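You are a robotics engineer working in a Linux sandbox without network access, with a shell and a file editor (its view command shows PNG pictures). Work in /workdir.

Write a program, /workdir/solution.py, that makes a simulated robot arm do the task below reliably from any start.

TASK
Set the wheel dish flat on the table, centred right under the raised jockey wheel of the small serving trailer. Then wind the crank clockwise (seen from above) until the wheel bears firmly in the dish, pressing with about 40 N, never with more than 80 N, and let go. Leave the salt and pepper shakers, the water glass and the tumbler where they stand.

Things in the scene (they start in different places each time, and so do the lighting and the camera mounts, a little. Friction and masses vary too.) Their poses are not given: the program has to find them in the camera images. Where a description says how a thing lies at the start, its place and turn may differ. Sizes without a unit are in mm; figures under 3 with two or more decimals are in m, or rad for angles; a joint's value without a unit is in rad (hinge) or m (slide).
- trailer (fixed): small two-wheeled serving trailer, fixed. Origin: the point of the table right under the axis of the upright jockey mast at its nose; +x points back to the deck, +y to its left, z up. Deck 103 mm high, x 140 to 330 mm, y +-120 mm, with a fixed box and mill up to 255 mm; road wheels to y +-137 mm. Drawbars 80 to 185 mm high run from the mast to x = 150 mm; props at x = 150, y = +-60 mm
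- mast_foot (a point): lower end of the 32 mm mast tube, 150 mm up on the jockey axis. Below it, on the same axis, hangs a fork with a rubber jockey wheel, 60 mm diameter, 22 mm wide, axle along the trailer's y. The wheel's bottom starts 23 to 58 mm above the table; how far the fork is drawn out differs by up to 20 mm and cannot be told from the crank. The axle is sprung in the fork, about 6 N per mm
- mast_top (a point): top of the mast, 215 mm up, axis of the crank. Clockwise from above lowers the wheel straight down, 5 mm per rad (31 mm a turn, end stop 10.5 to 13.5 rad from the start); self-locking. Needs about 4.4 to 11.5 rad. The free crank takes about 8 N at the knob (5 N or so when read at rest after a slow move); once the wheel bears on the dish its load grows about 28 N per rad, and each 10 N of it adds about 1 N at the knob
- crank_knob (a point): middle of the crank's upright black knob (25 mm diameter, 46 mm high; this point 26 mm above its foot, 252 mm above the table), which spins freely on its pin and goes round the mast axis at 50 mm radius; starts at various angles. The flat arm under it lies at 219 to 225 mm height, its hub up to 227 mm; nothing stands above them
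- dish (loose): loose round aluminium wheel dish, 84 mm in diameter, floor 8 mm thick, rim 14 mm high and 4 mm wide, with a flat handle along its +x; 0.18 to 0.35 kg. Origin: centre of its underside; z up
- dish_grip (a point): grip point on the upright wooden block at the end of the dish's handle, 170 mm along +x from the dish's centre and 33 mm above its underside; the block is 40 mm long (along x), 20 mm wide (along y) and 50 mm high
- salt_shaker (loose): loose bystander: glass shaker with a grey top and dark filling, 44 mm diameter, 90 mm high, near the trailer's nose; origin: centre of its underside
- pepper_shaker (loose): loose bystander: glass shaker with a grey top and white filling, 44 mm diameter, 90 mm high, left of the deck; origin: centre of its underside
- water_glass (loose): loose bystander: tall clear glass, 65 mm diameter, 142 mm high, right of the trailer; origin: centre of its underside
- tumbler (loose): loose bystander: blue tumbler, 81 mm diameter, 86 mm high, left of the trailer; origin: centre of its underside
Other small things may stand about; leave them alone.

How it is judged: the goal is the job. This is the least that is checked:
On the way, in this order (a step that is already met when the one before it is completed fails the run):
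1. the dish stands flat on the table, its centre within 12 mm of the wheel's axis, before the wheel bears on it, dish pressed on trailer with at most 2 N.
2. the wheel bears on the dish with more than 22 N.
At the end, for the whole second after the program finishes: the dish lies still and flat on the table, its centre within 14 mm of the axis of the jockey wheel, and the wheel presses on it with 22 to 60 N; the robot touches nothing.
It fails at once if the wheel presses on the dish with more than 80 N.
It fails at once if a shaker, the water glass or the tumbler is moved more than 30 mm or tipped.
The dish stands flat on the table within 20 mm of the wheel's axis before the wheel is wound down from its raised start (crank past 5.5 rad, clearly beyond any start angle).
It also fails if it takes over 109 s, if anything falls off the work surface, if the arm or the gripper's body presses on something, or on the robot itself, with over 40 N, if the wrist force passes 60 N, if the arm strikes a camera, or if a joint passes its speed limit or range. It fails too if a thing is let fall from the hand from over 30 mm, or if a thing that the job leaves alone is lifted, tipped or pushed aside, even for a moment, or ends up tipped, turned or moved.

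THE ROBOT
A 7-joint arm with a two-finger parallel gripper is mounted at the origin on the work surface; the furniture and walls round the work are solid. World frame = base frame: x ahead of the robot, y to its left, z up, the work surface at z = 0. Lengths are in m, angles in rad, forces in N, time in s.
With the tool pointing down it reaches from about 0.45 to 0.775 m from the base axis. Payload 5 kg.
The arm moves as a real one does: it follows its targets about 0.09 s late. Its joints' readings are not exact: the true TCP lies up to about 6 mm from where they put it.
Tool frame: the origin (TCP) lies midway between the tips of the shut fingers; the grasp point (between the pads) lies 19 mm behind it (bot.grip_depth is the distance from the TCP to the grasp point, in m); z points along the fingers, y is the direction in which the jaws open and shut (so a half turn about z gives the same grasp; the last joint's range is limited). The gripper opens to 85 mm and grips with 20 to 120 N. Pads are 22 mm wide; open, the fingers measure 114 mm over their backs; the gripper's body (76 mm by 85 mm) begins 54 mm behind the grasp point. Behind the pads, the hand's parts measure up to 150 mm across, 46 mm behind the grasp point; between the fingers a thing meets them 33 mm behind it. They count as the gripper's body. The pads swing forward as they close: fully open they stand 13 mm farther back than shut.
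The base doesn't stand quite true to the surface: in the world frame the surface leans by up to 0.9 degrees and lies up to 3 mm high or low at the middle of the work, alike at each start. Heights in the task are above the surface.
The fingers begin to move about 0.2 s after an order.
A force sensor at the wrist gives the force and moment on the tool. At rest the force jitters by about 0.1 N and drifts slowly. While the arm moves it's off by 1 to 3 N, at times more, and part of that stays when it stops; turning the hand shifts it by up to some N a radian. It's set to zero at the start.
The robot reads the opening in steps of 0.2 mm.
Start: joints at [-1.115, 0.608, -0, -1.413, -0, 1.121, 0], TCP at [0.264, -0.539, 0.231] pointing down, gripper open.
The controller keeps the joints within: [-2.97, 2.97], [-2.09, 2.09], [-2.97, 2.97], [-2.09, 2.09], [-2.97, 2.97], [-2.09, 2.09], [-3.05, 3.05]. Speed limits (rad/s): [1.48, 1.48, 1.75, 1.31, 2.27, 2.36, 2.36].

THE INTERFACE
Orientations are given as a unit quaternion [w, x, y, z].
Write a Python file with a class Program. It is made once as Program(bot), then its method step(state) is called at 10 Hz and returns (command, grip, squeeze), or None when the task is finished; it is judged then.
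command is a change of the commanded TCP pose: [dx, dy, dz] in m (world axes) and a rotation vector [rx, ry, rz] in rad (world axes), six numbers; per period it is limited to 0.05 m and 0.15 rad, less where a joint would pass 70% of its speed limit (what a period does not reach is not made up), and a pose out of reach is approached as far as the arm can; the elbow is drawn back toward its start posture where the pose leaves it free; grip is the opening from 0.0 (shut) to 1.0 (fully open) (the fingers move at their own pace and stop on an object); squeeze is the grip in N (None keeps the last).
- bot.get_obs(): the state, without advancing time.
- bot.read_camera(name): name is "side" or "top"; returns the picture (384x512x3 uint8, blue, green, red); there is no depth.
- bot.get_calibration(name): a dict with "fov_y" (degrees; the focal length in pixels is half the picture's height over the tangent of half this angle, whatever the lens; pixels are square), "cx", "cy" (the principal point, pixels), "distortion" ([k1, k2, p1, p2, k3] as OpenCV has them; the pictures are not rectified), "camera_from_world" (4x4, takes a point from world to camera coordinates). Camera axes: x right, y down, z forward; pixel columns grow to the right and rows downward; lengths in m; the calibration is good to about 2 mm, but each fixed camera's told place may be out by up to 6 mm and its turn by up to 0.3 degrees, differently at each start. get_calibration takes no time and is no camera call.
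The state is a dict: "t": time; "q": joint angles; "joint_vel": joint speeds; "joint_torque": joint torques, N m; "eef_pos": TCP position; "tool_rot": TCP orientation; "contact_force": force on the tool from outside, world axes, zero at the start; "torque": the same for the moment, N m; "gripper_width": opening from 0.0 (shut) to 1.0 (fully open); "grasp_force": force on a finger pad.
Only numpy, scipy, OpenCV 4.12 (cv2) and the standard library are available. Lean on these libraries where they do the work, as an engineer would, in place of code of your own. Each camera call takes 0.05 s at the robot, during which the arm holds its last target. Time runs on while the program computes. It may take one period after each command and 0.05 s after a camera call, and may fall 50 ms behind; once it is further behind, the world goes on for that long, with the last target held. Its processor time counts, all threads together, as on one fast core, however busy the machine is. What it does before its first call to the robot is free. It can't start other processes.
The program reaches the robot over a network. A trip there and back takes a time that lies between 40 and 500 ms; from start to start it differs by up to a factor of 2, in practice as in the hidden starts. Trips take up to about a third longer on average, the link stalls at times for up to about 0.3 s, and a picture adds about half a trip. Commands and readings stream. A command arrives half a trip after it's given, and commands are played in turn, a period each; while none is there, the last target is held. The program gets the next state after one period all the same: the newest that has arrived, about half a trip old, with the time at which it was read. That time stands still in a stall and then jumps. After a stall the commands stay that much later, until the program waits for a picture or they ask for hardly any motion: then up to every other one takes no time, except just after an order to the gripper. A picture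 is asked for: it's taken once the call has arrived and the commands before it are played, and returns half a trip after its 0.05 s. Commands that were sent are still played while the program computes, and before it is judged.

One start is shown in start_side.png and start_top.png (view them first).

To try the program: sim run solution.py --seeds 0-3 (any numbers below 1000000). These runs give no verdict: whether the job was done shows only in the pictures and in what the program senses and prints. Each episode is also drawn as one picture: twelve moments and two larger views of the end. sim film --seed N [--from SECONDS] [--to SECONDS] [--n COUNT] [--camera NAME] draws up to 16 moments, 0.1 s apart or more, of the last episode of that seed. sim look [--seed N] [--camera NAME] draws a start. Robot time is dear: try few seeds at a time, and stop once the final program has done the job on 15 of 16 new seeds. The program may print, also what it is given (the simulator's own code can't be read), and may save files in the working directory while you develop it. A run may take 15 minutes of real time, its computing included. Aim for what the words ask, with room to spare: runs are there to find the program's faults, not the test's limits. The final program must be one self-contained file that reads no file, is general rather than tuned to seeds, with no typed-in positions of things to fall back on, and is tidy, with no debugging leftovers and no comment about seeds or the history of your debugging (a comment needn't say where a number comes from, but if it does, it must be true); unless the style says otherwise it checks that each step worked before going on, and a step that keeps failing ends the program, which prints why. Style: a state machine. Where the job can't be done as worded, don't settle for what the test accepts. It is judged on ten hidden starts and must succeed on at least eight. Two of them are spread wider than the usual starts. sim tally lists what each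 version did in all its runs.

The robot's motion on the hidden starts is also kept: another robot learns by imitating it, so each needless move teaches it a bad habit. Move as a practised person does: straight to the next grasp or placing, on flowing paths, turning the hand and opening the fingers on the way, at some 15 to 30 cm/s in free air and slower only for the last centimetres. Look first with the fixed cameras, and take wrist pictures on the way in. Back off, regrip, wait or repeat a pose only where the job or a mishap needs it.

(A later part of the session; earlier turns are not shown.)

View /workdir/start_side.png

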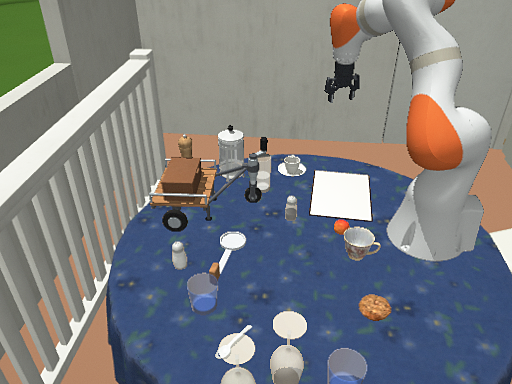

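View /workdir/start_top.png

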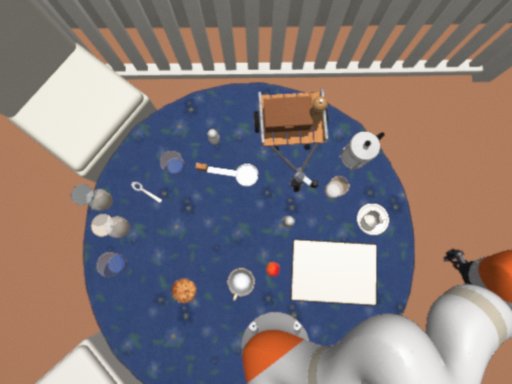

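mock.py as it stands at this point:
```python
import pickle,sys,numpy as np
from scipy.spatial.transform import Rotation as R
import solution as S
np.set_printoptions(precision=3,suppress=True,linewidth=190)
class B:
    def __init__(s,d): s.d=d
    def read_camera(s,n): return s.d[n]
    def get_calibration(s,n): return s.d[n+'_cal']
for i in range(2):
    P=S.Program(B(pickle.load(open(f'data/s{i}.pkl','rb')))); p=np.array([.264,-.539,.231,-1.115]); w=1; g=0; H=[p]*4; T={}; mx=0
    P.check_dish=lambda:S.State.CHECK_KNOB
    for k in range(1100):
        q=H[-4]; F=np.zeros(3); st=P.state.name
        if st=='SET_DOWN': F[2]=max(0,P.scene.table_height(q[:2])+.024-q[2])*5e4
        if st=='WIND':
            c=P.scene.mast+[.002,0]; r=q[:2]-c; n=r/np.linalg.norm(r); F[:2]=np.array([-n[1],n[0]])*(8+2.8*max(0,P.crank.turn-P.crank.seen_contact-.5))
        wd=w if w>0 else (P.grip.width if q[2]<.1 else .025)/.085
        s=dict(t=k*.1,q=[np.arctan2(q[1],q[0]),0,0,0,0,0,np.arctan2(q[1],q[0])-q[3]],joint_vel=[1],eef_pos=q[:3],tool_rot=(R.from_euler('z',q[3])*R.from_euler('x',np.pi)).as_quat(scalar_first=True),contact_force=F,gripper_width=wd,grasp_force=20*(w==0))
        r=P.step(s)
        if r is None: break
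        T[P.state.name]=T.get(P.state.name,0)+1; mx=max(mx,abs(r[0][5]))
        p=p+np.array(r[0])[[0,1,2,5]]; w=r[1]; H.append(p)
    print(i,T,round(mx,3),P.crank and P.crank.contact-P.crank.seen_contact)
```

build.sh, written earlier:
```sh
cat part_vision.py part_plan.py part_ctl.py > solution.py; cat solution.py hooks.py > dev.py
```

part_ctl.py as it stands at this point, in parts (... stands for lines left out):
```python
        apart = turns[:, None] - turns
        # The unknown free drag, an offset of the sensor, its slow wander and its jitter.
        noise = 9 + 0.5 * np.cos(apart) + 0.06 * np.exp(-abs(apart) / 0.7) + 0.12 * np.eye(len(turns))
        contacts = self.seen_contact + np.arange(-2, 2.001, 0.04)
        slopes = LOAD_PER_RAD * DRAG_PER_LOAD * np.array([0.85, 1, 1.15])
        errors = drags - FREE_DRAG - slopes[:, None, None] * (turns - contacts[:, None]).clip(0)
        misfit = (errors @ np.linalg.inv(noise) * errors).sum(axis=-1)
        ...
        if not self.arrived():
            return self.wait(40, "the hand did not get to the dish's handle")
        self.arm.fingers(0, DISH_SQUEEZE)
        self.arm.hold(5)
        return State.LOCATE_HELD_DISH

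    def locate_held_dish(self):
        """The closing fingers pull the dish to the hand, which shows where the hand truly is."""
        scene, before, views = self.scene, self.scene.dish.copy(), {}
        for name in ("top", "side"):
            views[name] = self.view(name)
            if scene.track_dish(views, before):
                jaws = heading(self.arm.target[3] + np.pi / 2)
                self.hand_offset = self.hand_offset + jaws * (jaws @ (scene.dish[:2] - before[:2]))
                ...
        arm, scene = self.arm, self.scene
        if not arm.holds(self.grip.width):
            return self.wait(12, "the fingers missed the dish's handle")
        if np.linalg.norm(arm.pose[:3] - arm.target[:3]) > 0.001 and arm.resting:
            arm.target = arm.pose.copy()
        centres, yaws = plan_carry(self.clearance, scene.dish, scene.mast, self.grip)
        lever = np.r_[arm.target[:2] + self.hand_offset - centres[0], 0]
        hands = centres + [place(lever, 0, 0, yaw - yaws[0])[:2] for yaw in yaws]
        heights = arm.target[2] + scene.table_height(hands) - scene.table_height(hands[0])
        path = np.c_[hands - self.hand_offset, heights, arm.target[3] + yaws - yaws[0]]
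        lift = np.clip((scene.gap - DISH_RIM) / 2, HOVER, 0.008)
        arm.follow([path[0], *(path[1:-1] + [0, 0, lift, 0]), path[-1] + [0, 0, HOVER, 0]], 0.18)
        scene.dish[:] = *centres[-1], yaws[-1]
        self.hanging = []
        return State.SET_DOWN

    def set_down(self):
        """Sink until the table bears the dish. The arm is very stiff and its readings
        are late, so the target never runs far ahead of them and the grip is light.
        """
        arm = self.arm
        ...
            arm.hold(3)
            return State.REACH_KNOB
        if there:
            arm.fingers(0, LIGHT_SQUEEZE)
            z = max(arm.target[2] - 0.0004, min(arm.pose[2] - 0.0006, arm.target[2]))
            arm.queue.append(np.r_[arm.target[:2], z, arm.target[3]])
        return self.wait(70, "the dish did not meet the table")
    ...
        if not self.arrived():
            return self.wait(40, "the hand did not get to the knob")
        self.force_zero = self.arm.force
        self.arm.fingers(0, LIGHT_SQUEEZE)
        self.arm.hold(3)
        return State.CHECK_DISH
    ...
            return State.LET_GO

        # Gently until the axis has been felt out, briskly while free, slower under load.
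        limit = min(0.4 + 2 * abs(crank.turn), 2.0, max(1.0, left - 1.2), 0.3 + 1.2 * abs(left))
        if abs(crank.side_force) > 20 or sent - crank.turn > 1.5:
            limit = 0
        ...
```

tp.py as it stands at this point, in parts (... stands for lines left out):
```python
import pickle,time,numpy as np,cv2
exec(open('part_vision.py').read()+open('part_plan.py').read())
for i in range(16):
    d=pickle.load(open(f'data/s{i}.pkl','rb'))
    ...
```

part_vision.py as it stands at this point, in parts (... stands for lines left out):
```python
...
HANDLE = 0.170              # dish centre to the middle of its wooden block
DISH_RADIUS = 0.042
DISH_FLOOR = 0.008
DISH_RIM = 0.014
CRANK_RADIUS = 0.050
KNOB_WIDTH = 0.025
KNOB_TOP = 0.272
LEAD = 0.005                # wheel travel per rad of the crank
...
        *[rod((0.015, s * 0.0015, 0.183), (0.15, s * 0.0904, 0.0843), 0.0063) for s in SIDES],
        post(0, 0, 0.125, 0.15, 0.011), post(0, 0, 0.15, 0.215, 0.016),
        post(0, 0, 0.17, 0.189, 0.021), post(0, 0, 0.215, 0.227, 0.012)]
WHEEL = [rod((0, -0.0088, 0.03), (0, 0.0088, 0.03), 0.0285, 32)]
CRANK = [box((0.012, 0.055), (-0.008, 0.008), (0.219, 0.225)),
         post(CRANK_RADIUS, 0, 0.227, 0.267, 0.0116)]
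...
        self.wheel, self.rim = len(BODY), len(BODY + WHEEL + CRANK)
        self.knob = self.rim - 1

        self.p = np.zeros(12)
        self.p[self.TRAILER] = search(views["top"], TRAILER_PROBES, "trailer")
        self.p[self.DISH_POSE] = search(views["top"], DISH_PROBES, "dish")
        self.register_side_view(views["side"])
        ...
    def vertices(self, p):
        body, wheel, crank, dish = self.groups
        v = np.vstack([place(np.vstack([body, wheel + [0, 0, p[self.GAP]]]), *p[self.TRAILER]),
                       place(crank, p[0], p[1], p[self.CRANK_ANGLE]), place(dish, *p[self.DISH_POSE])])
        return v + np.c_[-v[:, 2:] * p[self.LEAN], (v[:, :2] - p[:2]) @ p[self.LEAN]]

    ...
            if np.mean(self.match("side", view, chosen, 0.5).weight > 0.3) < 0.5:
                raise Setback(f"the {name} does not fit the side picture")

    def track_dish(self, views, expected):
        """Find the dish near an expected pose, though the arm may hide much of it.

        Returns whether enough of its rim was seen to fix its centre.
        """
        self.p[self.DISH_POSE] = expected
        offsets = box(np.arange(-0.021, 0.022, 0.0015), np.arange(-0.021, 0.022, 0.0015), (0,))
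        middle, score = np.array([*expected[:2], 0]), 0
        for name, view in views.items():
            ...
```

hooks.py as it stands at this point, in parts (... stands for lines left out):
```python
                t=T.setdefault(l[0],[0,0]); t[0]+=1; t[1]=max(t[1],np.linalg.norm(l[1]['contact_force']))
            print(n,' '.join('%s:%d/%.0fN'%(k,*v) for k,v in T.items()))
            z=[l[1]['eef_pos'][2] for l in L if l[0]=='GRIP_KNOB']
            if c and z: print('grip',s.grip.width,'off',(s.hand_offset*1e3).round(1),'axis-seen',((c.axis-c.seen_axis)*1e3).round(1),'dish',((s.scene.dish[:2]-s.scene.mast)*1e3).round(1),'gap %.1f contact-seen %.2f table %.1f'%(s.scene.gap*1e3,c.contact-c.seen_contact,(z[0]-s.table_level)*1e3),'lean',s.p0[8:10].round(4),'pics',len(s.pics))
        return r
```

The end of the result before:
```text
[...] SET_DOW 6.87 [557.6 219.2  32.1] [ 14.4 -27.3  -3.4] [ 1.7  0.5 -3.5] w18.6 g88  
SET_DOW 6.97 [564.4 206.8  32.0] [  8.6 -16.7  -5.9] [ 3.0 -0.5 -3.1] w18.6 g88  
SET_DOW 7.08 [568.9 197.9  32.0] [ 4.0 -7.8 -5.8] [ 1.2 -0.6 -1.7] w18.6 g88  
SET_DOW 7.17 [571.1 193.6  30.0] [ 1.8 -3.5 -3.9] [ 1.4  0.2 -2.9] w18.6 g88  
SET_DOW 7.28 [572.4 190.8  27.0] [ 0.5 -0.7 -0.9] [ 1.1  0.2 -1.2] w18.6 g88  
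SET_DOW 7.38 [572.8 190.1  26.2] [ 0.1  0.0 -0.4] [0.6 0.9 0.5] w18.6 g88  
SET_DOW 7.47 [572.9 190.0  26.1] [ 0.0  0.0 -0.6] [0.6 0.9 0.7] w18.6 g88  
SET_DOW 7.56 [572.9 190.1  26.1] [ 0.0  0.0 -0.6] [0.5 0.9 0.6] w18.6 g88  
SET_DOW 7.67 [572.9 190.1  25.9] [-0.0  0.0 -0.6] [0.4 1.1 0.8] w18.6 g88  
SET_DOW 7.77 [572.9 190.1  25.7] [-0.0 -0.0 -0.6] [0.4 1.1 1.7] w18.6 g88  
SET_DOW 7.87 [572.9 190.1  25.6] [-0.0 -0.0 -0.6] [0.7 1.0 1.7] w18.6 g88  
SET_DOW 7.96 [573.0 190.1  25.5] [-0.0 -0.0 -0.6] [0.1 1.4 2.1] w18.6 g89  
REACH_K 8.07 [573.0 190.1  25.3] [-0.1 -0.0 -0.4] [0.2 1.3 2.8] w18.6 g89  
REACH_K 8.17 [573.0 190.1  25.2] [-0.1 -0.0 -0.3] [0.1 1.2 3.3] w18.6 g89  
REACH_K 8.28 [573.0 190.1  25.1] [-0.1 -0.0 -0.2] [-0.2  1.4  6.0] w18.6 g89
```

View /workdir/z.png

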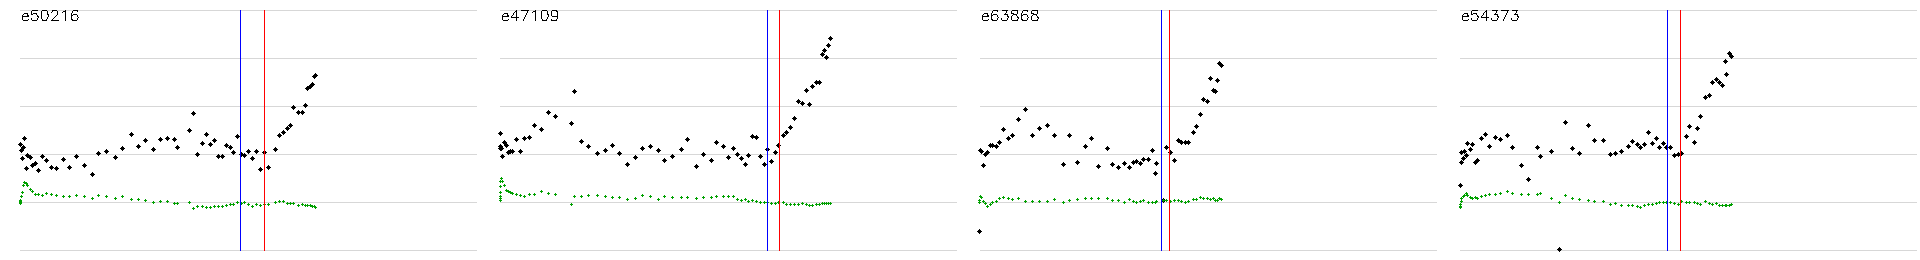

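```bash
cd /workdir; python3 - <<'E'
s=open('part_ctl.py').read()
s=s.replace('''        self.arm.hold(5)
        return State.LOCATE_HELD_DISH
''','''        self.arm.hold(5)
        self.lift = np.clip((self.scene.gap - DISH_RIM) / 2, HOVER, 0.008)
        self.arm.follow([self.arm.target, self.arm.target + [0, 0, self.lift, 0]], 0.06)
        self.arm.hold(1)
        return State.LOCATE_HELD_DISH
''')
s=s.replace("scene.track_dish(views, before)","scene.track_dish(views, before, self.lift - DISH_DROOP)")
s=s.replace('''        lift = np.clip((scene.gap - DISH_RIM) / 2, HOVER, 0.008)
        arm.follow([path[0], *(path[1:-1] + [0, 0, lift, 0]), path[-1] + [0, 0, HOVER, 0]], 0.18)
''','''        path[-1, 2] -= self.lift - HOVER
        arm.follow(path, 0.2)
''')
s=s.replace('''        if np.linalg.norm(arm.pose[:3] - arm.target[:3]) > 0.001 and arm.resting:
            arm.target = arm.pose.copy()
''','')
s=s.replace("so the target never runs far ahead of them and the grip is light.","so the target is kept within a fraction of a millimetre of them.")
s=s.replace("            arm.fingers(0, LIGHT_SQUEEZE)\n            z =","            z =").replace("arm.pose[2] - 0.0006","arm.pose[2] - 0.0007")
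s=s.replace("np.array([0.85, 1, 1.15])","np.array([0.85, 1, 1.15, 1.3])").replace("np.arange(-2, 2.001, 0.04)","np.arange(-3, 3.001, 0.05)").replace("0.4 + 2 * abs","0.6 + 2.5 * abs")
open('part_ctl.py','w').write(s)
s=open('part_vision.py').read()
s=s.replace("rod((0, -0.0088, 0.03), (0, 0.0088, 0.03), 0.0285, 32)","rod((0, -0.0088, 0.0285), (0, 0.0088, 0.0285), 0.0285, 32)")
s=s.replace("place(dish, *p[self.DISH_POSE])])","\n                       place(dish + [0, 0, self.dish_lift], *p[self.DISH_POSE])])").replace("ANGLE]), \n","ANGLE]),\n")
s=s.replace("        self.p = np.zeros(12)\n","        self.p, self.dish_lift = np.zeros(12), 0.0\n")
s=s.replace("def track_dish(self, views, expected):","def track_dish(self, views, expected, lift=0.0):").replace("        self.p[self.DISH_POSE] = expected\n","        self.p[self.DISH_POSE], self.dish_lift = expected, lift\n")
s=s.replace("DISH_RIM = 0.014\n","DISH_RIM = 0.014\nDISH_DROOP = 0.0015         # how far the dish sags when held by its handle\n")
open('part_vision.py','w').write(s)
s=open('hooks.py').read()
s=s.replace("            if c and z: print","""            W=[l[1] for l in L if l[0]=='WIND'][15:]
            if len(W)>10:
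                F=np.array([w['contact_force'] for w in W]); M=np.array([w['torque'][2] for w in W]); r=np.linalg.lstsq(np.c_[F[:,1],-F[:,0],F[:,0]*0+1],M,rcond=None)[0]
                print('knob in hand',(r[:2]*1e3).round(1),'maxFr %.0f'%max(abs(l[3][2]) for l in L if l[3]))
            if c and z: print""")
open('hooks.py','w').write(s)
E
sh build.sh; OMP_NUM_THREADS=1 python3 mock.py && sim run dev.py --seeds 6,11,13,14,15,9 | grep -v drawn
```

```text
Stopped in SET_DOWN: the force on the hand is too high
0 {'GRIP_DISH': 45, 'LOCATE_HELD_DISH': 9, 'SET_DOWN': 16} 0.037 None
Stopped in SET_DOWN: the force on the hand is too high
1 {'GRIP_DISH': 42, 'LOCATE_HELD_DISH': 9, 'SET_DOWN': 17} 0.116 None
seed 6: stopped at 8.12 s: the force at the wrist passed 60 N (8.12 s, 0.32 s of it while the program computed)
  peaks (forces smoothed over 0.04 s; joint_speed as a share of its limit): {'wrist_N': 63.05, 'joint_speed': 0.38}
seed 11: stopped at 7.52 s: the force at the wrist passed 60 N (7.52 s, 0.32 s of it while the program computed)
  peaks (forces smoothed over 0.04 s; joint_speed as a share of its limit): {'wrist_N': 61.89, 'joint_speed': 0.37}
seed 13: stopped at 24.28 s: the force at the wrist passed 60 N (24.28 s, 0.31 s of it while the program computed)
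  peaks (forces smoothed over 0.04 s; joint_speed as a share of its limit): {'wrist_N': 62.4, 'joint_speed': 0.47}
  printed:
    Done: dish 5.5 mm off the axis, wheel load about 39 N
    e58554 GRIP_DISH:43/3N LOCATE_HELD_DISH:8/5N SET_DOWN:15/37N REACH_KNOB:3/52N GRIP_KNOB:26/52N CHECK_DISH:3/1N CHECK_KNOB:1/1N WIND:50/22N WITHDRAW:11/17N DONE:1/0N
    knob in hand [-5.   4.3] maxFr 4
    grip 0.02 off [-1.3  1.2] axis-seen [-2.3 -2.4] dish [ 4.5 -3.1] gap 24.0 contact-seen 0.24 table 4.2 lean [0.002  0.0001] pics 5
    e58554 GRIP_DISH:43/3N LOCATE_HELD_DISH:8/5N SET_DOWN:15/37N REACH_KNOB:3/52N GRIP_KNOB:26/52N CHECK_DISH:3/1N CHECK_KNOB:1/1N WIND:50/22N WITHDRAW:11/17N DONE:2/1N
    knob in hand [-5.   4.3] maxFr 4
    grip 0.02 off [-1.3  1.2] axis-seen [-2.3 -2.4] dish [ 4.5 -3.1] gap 24.0 contact-seen 0.24 table 4.2 lean [0.002  0.0001] pics 5
    e58554 GRIP_DISH:43/3N LOCATE_HELD_DISH:8/5N SET_DOWN:15/37N REACH_KNOB:3/52N GRIP_KNOB:26/52N CHECK_DISH:3/1N CHECK_KNOB:1/1N WIND:50/22N WITHDRAW:11/17N DONE:3/1N
    knob in hand [-5.   4.3] maxFr 4
    grip 0.02 off [-1.3  1.2] axis-seen [-2.3 -2.4] dish [ 4.5 -3.1] gap 24.0 contact-seen 0.24 table 4.2 lean [0.002  0.0001] pics 5
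    e58554 GRIP_DISH:43/3N LOCATE_HELD_DISH:8/5N SET_DOWN:15/37N REACH_KNOB:3/52N GRIP_KNOB:26/52N CHECK_DISH:3/1N CHECK_KNOB:1/1N WIND:50/22N WITHDRAW:11/17N DONE:4/1N
    knob in hand [-5.   4.3] maxFr 4
    grip 0.02 off [-1.3  1.2] axis-seen [-2.3 -2.4] dish [ 4.5 -3.1] gap 24.0 contact-seen 0.24 table 4.2 lean [0.002  0.0001] pics 5
    e58554 GRIP_DISH:43/3N LOCATE_HELD_DISH:8/5N SET_DOWN:15/37N REACH_KNOB:3/52N GRIP_KNOB:26/52N CHECK_DISH:3/1N CHECK_KNOB:1/1N WIND:50/22N WITHDRAW:11/17N DONE:5/2N
    knob in hand [-5.   4.3] maxFr 4
    grip 0.02 off [-1.3  1.2] axis-seen [-2.3 -2.4] dish [ 4.5 -3.1] gap 24.0 contact-seen 0.24 table 4.2 lean [0.002  0.0001] pics 5
    e58554 GRIP_DISH:43/3N LOCATE_HELD_DISH:8/5N SET_DOWN:15/37N REACH_KNOB:3/52N GRIP_KNOB:26/52N CHECK_DISH:3/1N CHECK_KNOB:1/1N WIND:50/22N WITHDRAW:11/17N DONE:6/2N
    knob in hand [-5.   4.3] maxFr 4
    grip 0.02 off [-1.3  1.2] axis-seen [-2.3 -2.4] dish [ 4.5 -3.1] gap 24.0 contact-seen 0.24 table 4.2 lean [0.002  0.0001] pics 5
    e58554 GRIP_DISH:43/3N LOCATE_HELD_DISH:8/5N SET_DOWN:15/37N REACH_KNOB:3/52N GRIP_KNOB:26/52N CHECK_DISH:3/1N CHECK_KNOB:1/1N WIND:50/22N WITHDRAW:11/17N DONE:7/2N
    knob in hand [-5.   4.3] maxFr 4
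    grip 0.02 off [-1.3  1.2] axis-seen [-2.3 -2.4] dish [ 4.5 -3.1] gap 24.0 contact-seen 0.24 table 4.2 lean [0.002  0.0001] pics 5
    e58554 GRIP_DISH:43/3N LOCATE_HELD_DISH:8/5N SET_DOWN:15/37N REACH_KNOB:3/52N GRIP_KNOB:26/52N CHECK_DISH:3/1N CHECK_KNOB:1/1N WIND:50/22N WITHDRAW:11/17N DONE:8/2N
    knob in hand [-5.   4.3] maxFr 4
    grip 0.02 off [-1.3  1.2] axis-seen [-2.3 -2.4] dish [ 4.5 -3.1] gap 24.0 contact-seen 0.24 table 4.2 lean [0.002  0.0001] pics 5
    e58554 GRIP_DISH:43/3N LOCATE_HELD_DISH:8/5N SET_DOWN:15/37N REACH_KNOB:3/52N GRIP_KNOB:26/52N CHECK_DISH:3/1N CHECK_KNOB:1/1N WIND:50/22N WITHDRAW:11/17N DONE:9/2N
    knob in hand [-5.   4.3] maxFr 4
    grip 0.02 off [-1.3  1.2] axis-seen [-2.3 -2.4] dish [ 4.5 -3.1] gap 24.0 contact-seen 0.24 table 4.2 lean [0.002  0.0001] pics 5
    e58554 GRIP_DISH:43/3N LOCATE_HELD_DISH:8/5N SET_DOWN:15/37N REACH_KNOB:3/52N GRIP_KNOB:26/52N CHECK_DISH:3/1N CHECK_KNOB:1/1N WIND:50/22N WITHDRAW:11/17N DONE:10/2N
    knob in hand [-5.   4.3] maxFr 4
    grip 0.02 off [-1.3  1.2] axis-seen [-2.3 -2.4] dish [ 4.5 -3.1] gap 24.0 contact-seen 0.24 table 4.2 lean [0.002  0.0001] pics 5
    e58554 GRIP_DISH:43/3N LOCATE_HELD_DISH:8/5N SET_DOWN:15/37N REACH_KNOB:3/52N GRIP_KNOB:26/52N CHECK_DISH:3/1N CHECK_KNOB:1/1N WIND:50/22N WITHDRAW:11/17N DONE:11/2N
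    knob in hand [-5.   4.3] maxFr 4
    grip 0.02 off [-1.3  1.2] axis-seen [-2.3 -2.4] dish [ 4.5 -3.1] gap 24.0 contact-seen 0.24 table 4.2 lean [0.002  0.0001] pics 5
    e58554 GRIP_DISH:43/3N LOCATE_HELD_DISH:8/5N SET_DOWN:15/37N REACH_KNOB:3/52N GRIP_KNOB:26/52N CHECK_DISH:3/1N CHECK_KNOB:1/1N WIND:50/22N WITHDRAW:11/17N DONE:12/2N
    knob in hand [-5.   4.3] maxFr 4
    grip 0.02 off [-1.3  1.2] axis-seen [-2.3 -2.4] dish [ 4.5 -3.1] gap 24.0 contact-seen 0.24 table 4.2 lean [0.002  0.0001] pics 5
    e58554 GRIP_DISH:43/3N LOCATE_HELD_DISH:8/5N SET_DOWN:15/37N REACH_KNOB:3/52N GRIP_KNOB:26/52N CHECK_DISH:3/1N CHECK_KNOB:1/1N WIND:50/22N WITHDRAW:11/17N DONE:13/2N
    knob in hand [-5.   4.3] maxFr 4
    grip 0.02 off [-1.3  1.2] axis-seen [-2.3 -2.4] dish [ 4.5 -3.1] gap 24.0 contact-seen 0.24 table 4.2 lean [0.002  0.0001] pics 5
    e58554 GRIP_DISH:43/3N LOCATE_HELD_DISH:8/5N SET_DOWN:15/37N REACH_KNOB:3/52N GRIP_KNOB:26/52N CHECK_DISH:3/1N CHECK_KNOB:1/1N WIND:50/22N WITHDRAW:11/17N DONE:14/2N
    knob in hand [-5.   4.3] maxFr 4
    grip 0.02 off [-1.3  1.2] axis-seen [-2.3 -2.4] dish [ 4.5 -3.1] gap 24.0 contact-seen 0.24 table 4.2 lean [0.002  0.0001] pics 5
    e58554 GRIP_DISH:43/3N LOCATE_HELD_DISH:8/5N SET_DOWN:15/37N REACH_KNOB:3/52N GRIP_KNOB:26/52N CHECK_DISH:3/1N CHECK_KNOB:1/1N WIND:50/22N WITHDRAW:11/17N DONE:15/2N
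    knob in hand [-5.   4.3] maxFr 4
    grip 0.02 off [-1.3  1.2] axis-seen [-2.3 -2.4] dish [ 4.5 -3.1] gap 24.0 contact-seen 0.24 table 4.2 lean [0.002  0.0001] pics 5
    e58554 GRIP_DISH:43/3N LOCATE_HELD_DISH:8/5N SET_DOWN:15/37N REACH_KNOB:3/52N GRIP_KNOB:26/52N CHECK_DISH:3/1N CHECK_KNOB:1/1N WIND:50/22N WITHDRAW:11/17N DONE:16/2N
    knob in hand [-5.   4.3] maxFr 4
    grip 0.02 off [-1.3  1.2] axis-seen [-2.3 -2.4] dish [ 4.5 -3.1] gap 24.0 contact-seen 0.24 table 4.2 lean [0.002  0.0001] pics 5
    e58554 GRIP_DISH:43/3N LOCATE_HELD_DISH:8/5N SET_DOWN:15/37N REACH_KNOB:3/52N GRIP_KNOB:26/52N CHECK_DISH:3/1N CHECK_KNOB:1/1N WIND:50/22N WITHDRAW:11/17N DONE:17/2N
    knob in hand [-5.   4.3] maxFr 4
    grip 0.02 off [-1.3  1.2] axis-seen [-2.3 -2.4] dish [ 4.5 -3.1] gap 24.0 contact-seen 0.24 table 4.2 lean [0.002  0.0001] pics 5
    e58554 GRIP_DISH:43/3N LOCATE_HELD_DISH:8/5N SET_DOWN:15/37N REACH_KNOB:3/52N GRIP_KNOB:26/52N CHECK_DISH:3/1N CHECK_KNOB:1/1N WIND:50/22N WITHDRAW:11/17N DONE:18/2N
    knob in hand [-5.   4.3] maxFr 4
    grip 0.02 off [-1.3  1.2] axis-seen [-2.3 -2.4] dish [ 4.5 -3.1] gap 24.0 contact-seen 0.24 table 4.2 lean [0.002  0.0001] pics 5
    e58554 GRIP_DISH:43/3N LOCATE_HELD_DISH:8/5N SET_DOWN:15/37N REACH_KNOB:3/52N GRIP_KNOB:26/52N CHECK_DISH:3/1N CHECK_KNOB:1/1N WIND:50/22N WITHDRAW:11/17N DONE:19/2N
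    knob in hand [-5.   4.3] maxFr 4
    grip 0.02 off [-1.3  1.2] axis-seen [-2.3 -2.4] dish [ 4.5 -3.1] gap 24.0 contact-seen 0.24 table 4.2 lean [0.002  0.0001] pics 5
    e58554 GRIP_DISH:43/3N LOCATE_HELD_DISH:8/5N SET_DOWN:15/37N REACH_KNOB:3/52N GRIP_KNOB:26/52N CHECK_DISH:3/1N CHECK_KNOB:1/1N WIND:50/22N WITHDRAW:11/17N DONE:20/2N
    knob in hand [-5.   4.3] maxFr 4
    grip 0.02 off [-1.3  1.2] axis-seen [-2.3 -2.4] dish [ 4.5 -3.1] gap 24.0 contact-seen 0.24 table 4.2 lean [0.002  0.0001] pics 5
    e58554 GRIP_DISH:43/3N LOCATE_HELD_DISH:8/5N SET_DOWN:15/37N REACH_KNOB:3/52N GRIP_KNOB:26/52N CHECK_DISH:3/1N CHECK_KNOB:1/1N WIND:50/22N WITHDRAW:11/17N DONE:21/2N
    knob in hand [-5.   4.3] maxFr 4
    grip 0.02 off [-1.3  1.2] axis-seen [-2.3 -2.4] dish [ 4.5 -3.1] gap 24.0 contact-seen 0.24 table 4.2 lean [0.002  0.0001] pics 5
    e58554 GRIP_DISH:43/3N LOCATE_HELD_DISH:8/5N SET_DOWN:15/37N REACH_KNOB:3/52N GRIP_KNOB:26/52N CHECK_DISH:3/1N CHECK_KNOB:1/1N WIND:50/22N WITHDRAW:11/17N DONE:22/2N
    knob in hand [-5.   4.3] maxFr 4
    grip 0.02 off [-1.3  1.2] axis-seen [-2.3 -2.4] dish [ 4.5 -3.1] gap 24.0 contact-seen 0.24 table 4.2 lean [0.002  0.0001] pics 5
    e58554 GRIP_DISH:43/3N LOCATE_HELD_DISH:8/5N SET_DOWN:15/37N REACH_KNOB:3/52N GRIP_KNOB:26/52N CHECK_DISH:3/1N CHECK_KNOB:1/1N WIND:50/22N WITHDRAW:11/17N DONE:23/2N
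    knob in hand [-5.   4.3] maxFr 4
    grip 0.02 off [-1.3  1.2] axis-seen [-2.3 -2.4] dish [ 4.5 -3.1] gap 24.0 contact-seen 0.24 table 4.2 lean [0.002  0.0001] pics 5
    e58554 GRIP_DISH:43/3N LOCATE_HELD_DISH:8/5N SET_DOWN:15/37N REACH_KNOB:3/52N GRIP_KNOB:26/52N CHECK_DISH:3/1N CHECK_KNOB:1/1N WIND:50/22N WITHDRAW:11/17N DONE:24/2N
    knob in hand [-5.   4.3] maxFr 4
    grip 0.02 off [-1.3  1.2] axis-seen [-2.3 -2.4] dish [ 4.5 -3.1] gap 24.0 contact-seen 0.24 table 4.2 lean [0.002  0.0001] pics 5
    e58554 GRIP_DISH:43/3N LOCATE_HELD_DISH:8/5N SET_DOWN:15/37N REACH_KNOB:3/52N GRIP_KNOB:26/52N CHECK_DISH:3/1N CHECK_KNOB:1/1N WIND:50/22N WITHDRAW:11/17N DONE:25/2N
    knob in hand [-5.   4.3] maxFr 4
    grip 0.02 off [-1.3  1.2] axis-seen [-2.3 -2.4] dish [ 4.5 -3.1] gap 24.0 contact-seen 0.24 table 4.2 lean [0.002  0.0001] pics 5
    e58554 GRIP_DISH:43/3N LOCATE_HELD_DISH:8/5N SET_DOWN:15/37N REACH_KNOB:3/52N GRIP_KNOB:26/52N CHECK_DISH:3/1N CHECK_KNOB:1/1N WIND:50/22N WITHDRAW:11/17N DONE:26/2N
    knob in hand [-5.   4.3] maxFr 4
    grip 0.02 off [-1.3  1.2] axis-seen [-2.3 -2.4] dish [ 4.5 -3.1] gap 24.0 contact-seen 0.24 table 4.2 lean [0.002  0.0001] pics 5
    e58554 GRIP_DISH:43/3N LOCATE_HELD_DISH:8/5N SET_DOWN:15/37N REACH_KNOB:3/52N GRIP_KNOB:26/52N CHECK_DISH:3/1N CHECK_KNOB:1/1N WIND:50/22N WITHDRAW:11/17N DONE:27/2N
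    knob in hand [-5.   4.3] maxFr 4
    grip 0.02 off [-1.3  1.2] axis-seen [-2.3 -2.4] dish [ 4.5 -3.1] gap 24.0 contact-seen 0.24 table 4.2 lean [0.002  0.0001] pics 5
    e58554 GRIP_DISH:43/3N LOCATE_HELD_DISH:8/5N SET_DOWN:15/37N REACH_KNOB:3/52N GRIP_KNOB:26/52N CHECK_DISH:3/1N CHECK_KNOB:1/1N WIND:50/22N WITHDRAW:11/17N DONE:28/2N
    knob in hand [-5.   4.3] maxFr 4
    grip 0.02 off [-1.3  1.2] axis-seen [-2.3 -2.4] dish [ 4.5 -3.1] gap 24.0 contact-seen 0.24 table 4.2 lean [0.002  0.0001] pics 5
    e58554 GRIP_DISH:43/3N LOCATE_HELD_DISH:8/5N SET_DOWN:15/37N REACH_KNOB:3/52N GRIP_KNOB:26/52N CHECK_DISH:3/1N CHECK_KNOB:1/1N WIND:50/22N WITHDRAW:11/17N DONE:29/2N
    knob in hand [-5.   4.3] maxFr 4
    grip 0.02 off [-1.3  1.2] axis-seen [-2.3 -2.4] dish [ 4.5 -3.1] gap 24.0 contact-seen 0.24 table 4.2 lean [0.002  0.0001] pics 5
    e58554 GRIP_DISH:43/3N LOCATE_HELD_DISH:8/5N SET_DOWN:15/37N REACH_KNOB:3/52N GRIP_KNOB:26/52N CHECK_DISH:3/1N CHECK_KNOB:1/1N WIND:50/22N WITHDRAW:11/17N DONE:30/2N
    knob in hand [-5.   4.3] maxFr 4
    grip 0.02 off [-1.3  1.2] axis-seen [-2.3 -2.4] dish [ 4.5 -3.1] gap 24.0 contact-seen 0.24 table 4.2 lean [0.002  0.0001] pics 5
    e58554 GRIP_DISH:43/3N LOCATE_HELD_DISH:8/5N SET_DOWN:15/37N REACH_KNOB:3/52N GRIP_KNOB:26/52N CHECK_DISH:3/1N CHECK_KNOB:1/1N WIND:50/22N WITHDRAW:11/17N DONE:31/2N
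    knob in hand [-5.   4.3] maxFr 4
    grip 0.02 off [-1.3  1.2] axis-seen [-2.3 -2.4] dish [ 4.5 -3.1] gap 24.0 contact-seen 0.24 table 4.2 lean [0.002  0.0001] pics 5
    e58554 GRIP_DISH:43/3N LOCATE_HELD_DISH:8/5N SET_DOWN:15/37N REACH_KNOB:3/52N GRIP_KNOB:26/52N CHECK_DISH:3/1N CHECK_KNOB:1/1N WIND:50/22N WITHDRAW:11/17N DONE:32/2N
    knob in hand [-5.   4.3] maxFr 4
    grip 0.02 off [-1.3  1.2] axis-seen [-2.3 -2.4] dish [ 4.5 -3.1] gap 24.0 contact-seen 0.24 table 4.2 lean [0.002  0.0001] pics 5
    e58554 GRIP_DISH:43/3N LOCATE_HELD_DISH:8/5N SET_DOWN:15/37N REACH_KNOB:3/52N GRIP_KNOB:26/52N CHECK_DISH:3/1N CHECK_KNOB:1/1N WIND:50/22N WITHDRAW:11/17N DONE:33/2N
    knob in hand [-5.   4.3] maxFr 4
    grip 0.02 off [-1.3  1.2] axis-seen [-2.3 -2.4] dish [ 4.5 -3.1] gap 24.0 contact-seen 0.24 table 4.2 lean [0.002  0.0001] pics 5
    e58554 GRIP_DISH:43/3N LOCATE_HELD_DISH:8/5N SET_DOWN:15/37N REACH_KNOB:3/52N GRIP_KNOB:26/52N CHECK_DISH:3/1N CHECK_KNOB:1/1N WIND:50/22N WITHDRAW:11/17N DONE:34/2N
    knob in hand [-5.   4.3] maxFr 4
    grip 0.02 off [-1.3  1.2] axis-seen [-2.3 -2.4] dish [ 4.5 -3.1] gap 24.0 contact-seen 0.24 table 4.2 lean [0.002  0.0001] pics 5
    e58554 GRIP_DISH:43/3N LOCATE_HELD_DISH:8/5N SET_DOWN:15/37N REACH_KNOB:3/52N GRIP_KNOB:26/52N CHECK_DISH:3/1N CHECK_KNOB:1/1N WIND:50/22N WITHDRAW:11/17N DONE:35/2N
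    knob in hand [-5.   4.3] maxFr 4
    grip 0.02 off [-1.3  1.2] axis-seen [-2.3 -2.4] dish [ 4.5 -3.1] gap 24.0 contact-seen 0.24 table 4.2 lean [0.002  0.0001] pics 5
    e58554 GRIP_DISH:43/3N LOCATE_HELD_DISH:8/5N SET_DOWN:15/37N REACH_KNOB:3/52N GRIP_KNOB:26/52N CHECK_DISH:3/1N CHECK_KNOB:1/1N WIND:50/22N WITHDRAW:11/17N DONE:36/2N
    knob in hand [-5.   4.3] maxFr 4
    grip 0.02 off [-1.3  1.2] axis-seen [-2.3 -2.4] dish [ 4.5 -3.1] gap 24.0 contact-seen 0.24 table 4.2 lean [0.002  0.0001] pics 5
    e58554 GRIP_DISH:43/3N LOCATE_HELD_DISH:8/5N SET_DOWN:15/37N REACH_KNOB:3/52N GRIP_KNOB:26/52N CHECK_DISH:3/1N CHECK_KNOB:1/1N WIND:50/22N WITHDRAW:11/17N DONE:37/2N
    knob in hand [-5.   4.3] maxFr 4
    grip 0.02 off [-1.3  1.2] axis-seen [-2.3 -2.4] dish [ 4.5 -3.1] gap 24.0 contact-seen 0.24 table 4.2 lean [0.002  0.0001] pics 5
    e58554 GRIP_DISH:43/3N LOCATE_HELD_DISH:8/5N SET_DOWN:15/37N REACH_KNOB:3/52N GRIP_KNOB:26/52N CHECK_DISH:3/1N CHECK_KNOB:1/1N WIND:50/22N WITHDRAW:11/17N DONE:38/2N
    knob in hand [-5.   4.3] maxFr 4
    grip 0.02 off [-1.3  1.2] axis-seen [-2.3 -2.4] dish [ 4.5 -3.1] gap 24.0 contact-seen 0.24 table 4.2 lean [0.002  0.0001] pics 5
    e58554 GRIP_DISH:43/3N LOCATE_HELD_DISH:8/5N SET_DOWN:15/37N REACH_KNOB:3/52N GRIP_KNOB:26/52N CHECK_DISH:3/1N CHECK_KNOB:1/1N WIND:50/22N WITHDRAW:11/17N DONE:39/2N
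    knob in hand [-5.   4.3] maxFr 4
    grip 0.02 off [-1.3  1.2] axis-seen [-2.3 -2.4] dish [ 4.5 -3.1] gap 24.0 contact-seen 0.24 table 4.2 lean [0.002  0.0001] pics 5
    e58554 GRIP_DISH:43/3N LOCATE_HELD_DISH:8/5N SET_DOWN:15/37N REACH_KNOB:3/52N GRIP_KNOB:26/52N CHECK_DISH:3/1N CHECK_KNOB:1/1N WIND:50/22N WITHDRAW:11/17N DONE:40/2N
    knob in hand [-5.   4.3] maxFr 4
    grip 0.02 off [-1.3  1.2] axis-seen [-2.3 -2.4] dish [ 4.5 -3.1] gap 24.0 contact-seen 0.24 table 4.2 lean [0.002  0.0001] pics 5
    e58554 GRIP_DISH:43/3N LOCATE_HELD_DISH:8/5N SET_DOWN:15/37N REACH_KNOB:3/52N GRIP_KNOB:26/52N CHECK_DISH:3/1N CHECK_KNOB:1/1N WIND:50/22N WITHDRAW:11/17N DONE:41/2N
    knob in hand [-5.   4.3] maxFr 4
    grip 0.02 off [-1.3  1.2] axis-seen [-2.3 -2.4] dish [ 4.5 -3.1] gap 24.0 contact-seen 0.24 table 4.2 lean [0.002  0.0001] pics 5
    e58554 GRIP_DISH:43/3N LOCATE_HELD_DISH:8/5N SET_DOWN:15/37N REACH_KNOB:3/52N GRIP_KNOB:26/52N CHECK_DISH:3/1N CHECK_KNOB:1/1N WIND:50/22N WITHDRAW:11/17N DONE:42/2N
    knob in hand [-5.   4.3] maxFr 4
    grip 0.02 off [-1.3  1.2] axis-seen [-2.3 -2.4] dish [ 4.5 -3.1] gap 24.0 contact-seen 0.24 table 4.2 lean [0.002  0.0001] pics 5
    e58554 GRIP_DISH:43/3N LOCATE_HELD_DISH:8/5N SET_DOWN:15/37N REACH_KNOB:3/52N GRIP_KNOB:26/52N CHECK_DISH:3/1N CHECK_KNOB:1/1N WIND:50/22N WITHDRAW:11/17N DONE:43/2N
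    knob in hand [-5.   4.3] maxFr 4
    grip 0.02 off [-1.3  1.2] axis-seen [-2.3 -2.4] dish [ 4.5 -3.1] gap 24.0 contact-seen 0.24 table 4.2 lean [0.002  0.0001] pics 5
    e58554 GRIP_DISH:43/3N LOCATE_HELD_DISH:8/5N SET_DOWN:15/37N REACH_KNOB:3/52N GRIP_KNOB:26/52N CHECK_DISH:3/1N CHECK_KNOB:1/1N WIND:50/22N WITHDRAW:11/17N DONE:44/2N
    knob in hand [-5.   4.3] maxFr 4
    grip 0.02 off [-1.3  1.2] axis-seen [-2.3 -2.4] dish [ 4.5 -3.1] gap 24.0 contact-seen 0.24 table 4.2 lean [0.002  0.0001] pics 5
    e58554 GRIP_DISH:43/3N LOCATE_HELD_DISH:8/5N SET_DOWN:15/37N REACH_KNOB:3/52N GRIP_KNOB:26/52N CHECK_DISH:3/1N CHECK_KNOB:1/1N WIND:50/22N WITHDRAW:11/17N DONE:45/2N
    knob in hand [-5.   4.3] maxFr 4
    grip 0.02 off [-1.3  1.2] axis-seen [-2.3 -2.4] dish [ 4.5 -3.1] gap 24.0 contact-seen 0.24 table 4.2 lean [0.002  0.0001] pics 5
    e58554 GRIP_DISH:43/3N LOCATE_HELD_DISH:8/5N SET_DOWN:15/37N REACH_KNOB:3/52N GRIP_KNOB:26/52N CHECK_DISH:3/1N CHECK_KNOB:1/1N WIND:50/22N WITHDRAW:11/17N DONE:46/2N
    knob in hand [-5.   4.3] maxFr 4
    grip 0.02 off [-1.3  1.2] axis-seen [-2.3 -2.4] dish [ 4.5 -3.1] gap 24.0 contact-seen 0.24 table 4.2 lean [0.002  0.0001] pics 5
    e58554 GRIP_DISH:43/3N LOCATE_HELD_DISH:8/5N SET_DOWN:15/37N REACH_KNOB:3/52N GRIP_KNOB:26/52N CHECK_DISH:3/1N CHECK_KNOB:1/1N WIND:50/22N WITHDRAW:11/17N DONE:47/2N
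    knob in hand [-5.   4.3] maxFr 4
    grip 0.02 off [-1.3  1.2] axis-seen [-2.3 -2.4] dish [ 4.5 -3.1] gap 24.0 contact-seen 0.24 table 4.2 lean [0.002  0.0001] pics 5
    e58554 GRIP_DISH:43/3N LOCATE_HELD_DISH:8/5N SET_DOWN:15/37N REACH_KNOB:3/52N GRIP_KNOB:26/52N CHECK_DISH:3/1N CHECK_KNOB:1/1N WIND:50/22N WITHDRAW:11/17N DONE:48/2N
    knob in hand [-5.   4.3] maxFr 4
    grip 0.02 off [-1.3  1.2] axis-seen [-2.3 -2.4] dish [ 4.5 -3.1] gap 24.0 contact-seen 0.24 table 4.2 lean [0.002  0.0001] pics 5
    e58554 GRIP_DISH:43/3N LOCATE_HELD_DISH:8/5N SET_DOWN:15/37N REACH_KNOB:3/52N GRIP_KNOB:26/52N CHECK_DISH:3/1N CHECK_KNOB:1/1N WIND:50/22N WITHDRAW:11/17N DONE:49/2N
    knob in hand [-5.   4.3] maxFr 4
    grip 0.02 off [-1.3  1.2] axis-seen [-2.3 -2.4] dish [ 4.5 -3.1] gap 24.0 contact-seen 0.24 table 4.2 lean [0.002  0.0001] pics 5
    e58554 GRIP_DISH:43/3N LOCATE_HELD_DISH:8/5N SET_DOWN:15/37N REACH_KNOB:3/52N GRIP_KNOB:26/52N CHECK_DISH:3/1N CHECK_KNOB:1/1N WIND:50/22N WITHDRAW:11/17N DONE:50/2N
    knob in hand [-5.   4.3] maxFr 4
    grip 0.02 off [-1.3  1.2] axis-seen [-2.3 -2.4] dish [ 4.5 -3.1] gap 24.0 contact-seen 0.24 table 4.2 lean [0.002  0.0001] pics 5
    e58554 GRIP_DISH:43/3N LOCATE_HELD_DISH:8/5N SET_DOWN:15/37N REACH_KNOB:3/52N GRIP_KNOB:26/52N CHECK_DISH:3/1N CHECK_KNOB:1/1N WIND:50/22N WITHDRAW:11/17N DONE:51/2N
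    knob in hand [-5.   4.3] maxFr 4
    grip 0.02 off [-1.3  1.2] axis-seen [-2.3 -2.4] dish [ 4.5 -3.1] gap 24.0 contact-seen 0.24 table 4.2 lean [0.002  0.0001] pics 5
    e58554 GRIP_DISH:43/3N LOCATE_HELD_DISH:8/5N SET_DOWN:15/37N REACH_KNOB:3/52N GRIP_KNOB:26/52N CHECK_DISH:3/1N CHECK_KNOB:1/1N WIND:50/22N WITHDRAW:11/17N DONE:52/2N
    knob in hand [-5.   4.3] maxFr 4
    grip 0.02 off [-1.3  1.2] axis-seen [-2.3 -2.4] dish [ 4.5 -3.1] gap 24.0 contact-seen 0.24 table 4.2 lean [0.002  0.0001] pics 5
    e58554 GRIP_DISH:43/3N LOCATE_HELD_DISH:8/5N SET_DOWN:15/37N REACH_KNOB:3/52N GRIP_KNOB:26/52N CHECK_DISH:3/1N CHECK_KNOB:1/1N WIND:50/22N WITHDRAW:11/17N DONE:53/2N
    knob in hand [-5.   4.3] maxFr 4
    grip 0.02 off [-1.3  1.2] axis-seen [-2.3 -2.4] dish [ 4.5 -3.1] gap 24.0 contact-seen 0.24 table 4.2 lean [0.002  0.0001] pics 5
    e58554 GRIP_DISH:43/3N LOCATE_HELD_DISH:8/5N SET_DOWN:15/37N REACH_KNOB:3/52N GRIP_KNOB:26/52N CHECK_DISH:3/1N CHECK_KNOB:1/1N WIND:50/22N WITHDRAW:11/17N DONE:54/2N
    knob in hand [-5.   4.3] maxFr 4
    grip 0.02 off [-1.3  1.2] axis-seen [-2.3 -2.4] dish [ 4.5 -3.1] gap 24.0 contact-seen 0.24 table 4.2 lean [0.002  0.0001] pics 5
    e58554 GRIP_DISH:43/3N LOCATE_HELD_DISH:8/5N SET_DOWN:15/37N REACH_KNOB:3/52N GRIP_KNOB:26/52N CHECK_DISH:3/1N CHECK_KNOB:1/1N WIND:50/22N WITHDRAW:11/17N DONE:55/2N
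    knob in hand [-5.   4.3] maxFr 4
    grip 0.02 off [-1.3  1.2] axis-seen [-2.3 -2.4] dish [ 4.5 -3.1] gap 24.0 contact-seen 0.24 table 4.2 lean [0.002  0.0001] pics 5
    e58554 GRIP_DISH:43/3N LOCATE_HELD_DISH:8/5N SET_DOWN:15/37N REACH_KNOB:3/52N GRIP_KNOB:26/52N CHECK_DISH:3/1N CHECK_KNOB:1/1N WIND:50/22N WITHDRAW:11/17N DONE:56/2N
    knob in hand [-5.   4.3] maxFr 4
    grip 0.02 off [-1.3  1.2] axis-seen [-2.3 -2.4] dish [ 4.5 -3.1] gap 24.0 contact-seen 0.24 table 4.2 lean [0.002  0.0001] pics 5
    e58554 GRIP_DISH:43/3N LOCATE_HELD_DISH:8/5N SET_DOWN:15/37N REACH_KNOB:3/52N GRIP_KNOB:26/52N CHECK_DISH:3/1N CHECK_KNOB:1/1N WIND:50/22N WITHDRAW:11/17N DONE:57/2N
    knob in hand [-5.   4.3] maxFr 4
    grip 0.02 off [-1.3  1.2] axis-seen [-2.3 -2.4] dish [ 4.5 -3.1] gap 24.0 contact-seen 0.24 table 4.2 lean [0.002  0.0001] pics 5
    e58554 GRIP_DISH:43/3N LOCATE_HELD_DISH:8/5N SET_DOWN:15/37N REACH_KNOB:3/52N GRIP_KNOB:26/52N CHECK_DISH:3/1N CHECK_KNOB:1/1N WIND:50/22N WITHDRAW:11/17N DONE:58/2N
    knob in hand [-5.   4.3] maxFr 4
    grip 0.02 off [-1.3  1.2] axis-seen [-2.3 -2.4] dish [ 4.5 -3.1] gap 24.0 contact-seen 0.24 table 4.2 lean [0.002  0.0001] pics 5
    e58554 GRIP_DISH:43/3N LOCATE_HELD_DISH:8/5N SET_DOWN:15/37N REACH_KNOB:3/52N GRIP_KNOB:26/52N CHECK_DISH:3/1N CHECK_KNOB:1/1N WIND:50/22N WITHDRAW:11/17N DONE:59/2N
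    knob in hand [-5.   4.3] maxFr 4
    grip 0.02 off [-1.3  1.2] axis-seen [-2.3 -2.4] dish [ 4.5 -3.1] gap 24.0 contact-seen 0.24 table 4.2 lean [0.002  0.0001] pics 5
    e58554 GRIP_DISH:43/3N LOCATE_HELD_DISH:8/5N SET_DOWN:15/37N REACH_KNOB:3/52N GRIP_KNOB:26/52N CHECK_DISH:3/1N CHECK_KNOB:1/1N WIND:50/22N WITHDRAW:11/17N DONE:60/2N
    knob in hand [-5.   4.3] maxFr 4
    grip 0.02 off [-1.3  1.2] axis-seen [-2.3 -2.4] dish [ 4.5 -3.1] gap 24.0 contact-seen 0.24 table 4.2 lean [0.002  0.0001] pics 5
    e58554 GRIP_DISH:43/3N LOCATE_HELD_DISH:8/5N SET_DOWN:15/37N REACH_KNOB:3/52N GRIP_KNOB:26/52N CHECK_DISH:3/1N CHECK_KNOB:1/1N WIND:50/22N WITHDRAW:11/17N DONE:61/2N
    knob in hand [-5.   4.3] maxFr 4
    grip 0.02 off [-1.3  1.2] axis-seen [-2.3 -2.4] dish [ 4.5 -3.1] gap 24.0 contact-seen 0.24 table 4.2 lean [0.002  0.0001] pics 5
    e58554 GRIP_DISH:43/3N LOCATE_HELD_DISH:8/5N SET_DOWN:15/37N REACH_KNOB:3/52N GRIP_KNOB:26/52N CHECK_DISH:3/1N CHECK_KNOB:1/1N WIND:50/22N WITHDRAW:11/17N DONE:62/2N
    knob in hand [-5.   4.3] maxFr 4
    grip 0.02 off [-1.3  1.2] axis-seen [-2.3 -2.4] dish [ 4.5 -3.1] gap 24.0 contact-seen 0.24 table 4.2 lean [0.002  0.0001] pics 5
    e58554 GRIP_DISH:43/3N LOCATE_HELD_DISH:8/5N SET_DOWN:15/37N REACH_KNOB:3/52N GRIP_KNOB:26/52N CHECK_DISH:3/1N CHECK_KNOB:1/1N WIND:50/22N WITHDRAW:11/17N DONE:63/2N
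    knob in hand [-5.   4.3] maxFr 4
    grip 0.02 off [-1.3  1.2] axis-seen [-2.3 -2.4] dish [ 4.5 -3.1] gap 24.0 contact-seen 0.24 table 4.2 lean [0.002  0.0001] pics 5
    e58554 GRIP_DISH:43/3N LOCATE_HELD_DISH:8/5N SET_DOWN:15/37N REACH_KNOB:3/52N GRIP_KNOB:26/52N CHECK_DISH:3/1N CHECK_KNOB:1/1N WIND:50/22N WITHDRAW:11/17N DONE:64/2N
    knob in hand [-5.   4.3] maxFr 4
    grip 0.02 off [-1.3  1.2] axis-seen [-2.3 -2.4] dish [ 4.5 -3.1] gap 24.0 contact-seen 0.24 table 4.2 lean [0.002  0.0001] pics 5
    e58554 GRIP_DISH:43/3N LOCATE_HELD_DISH:8/5N SET_DOWN:15/37N REACH_KNOB:3/52N GRIP_KNOB:26/52N CHECK_DISH:3/1N CHECK_KNOB:1/1N WIND:50/22N WITHDRAW:11/17N DONE:65/2N
    knob in hand [-5.   4.3] maxFr 4
    grip 0.02 off [-1.3  1.2] axis-seen [-2.3 -2.4] dish [ 4.5 -3.1] gap 24.0 contact-seen 0.24 table 4.2 lean [0.002  0.0001] pics 5
    e58554 GRIP_DISH:43/3N LOCATE_HELD_DISH:8/5N SET_DOWN:15/37N REACH_KNOB:3/52N GRIP_KNOB:26/52N CHECK_DISH:3/1N CHECK_KNOB:1/1N WIND:50/22N WITHDRAW:11/17N DONE:66/2N
    knob in hand [-5.   4.3] maxFr 4
    grip 0.02 off [-1.3  1.2] axis-seen [-2.3 -2.4] dish [ 4.5 -3.1] gap 24.0 contact-seen 0.24 table 4.2 lean [0.002  0.0001] pics 5
    e58554 GRIP_DISH:43/3N LOCATE_HELD_DISH:8/5N SET_DOWN:15/37N REACH_KNOB:3/52N GRIP_KNOB:26/52N CHECK_DISH:3/1N CHECK_KNOB:1/1N WIND:50/22N WITHDRAW:11/17N DONE:67/2N
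    knob in hand [-5.   4.3] maxFr 4
    grip 0.02 off [-1.3  1.2] axis-seen [-2.3 -2.4] dish [ 4.5 -3.1] gap 24.0 contact-seen 0.24 table 4.2 lean [0.002  0.0001] pics 5
    e58554 GRIP_DISH:43/3N LOCATE_HELD_DISH:8/5N SET_DOWN:15/37N REACH_KNOB:3/52N GRIP_KNOB:26/52N CHECK_DISH:3/1N CHECK_KNOB:1/1N WIND:50/22N WITHDRAW:11/17N DONE:68/2N
    knob in hand [-5.   4.3] maxFr 4
    grip 0.02 off [-1.3  1.2] axis-seen [-2.3 -2.4] dish [ 4.5 -3.1] gap 24.0 contact-seen 0.24 table 4.2 lean [0.002  0.0001] pics 5
seed 14: stopped at 8.92 s: the force at the wrist passed 60 N (8.92 s, 0.48 s of it while the program computed)
  peaks (forces smoothed over 0.04 s; joint_speed as a share of its limit): {'wrist_N': 63.08, 'joint_speed': 0.44}
seed 15: stopped at 7.65 s: the force at the wrist passed 60 N (7.65 s, 0.24 s of it while the program computed)
  peaks (forces smoothed over 0.04 s; joint_speed as a share of its limit): {'wrist_N': 65.73, 'joint_speed': 0.37}
seed 9: stopped at 7.98 s: the force at the wrist passed 60 N (7.98 s, 0.28 s of it while the program computed)
  peaks (forces smoothed over 0.04 s; joint_speed as a share of its limit): {'wrist_N': 60.95, 'joint_speed': 0.41}
6 run
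```

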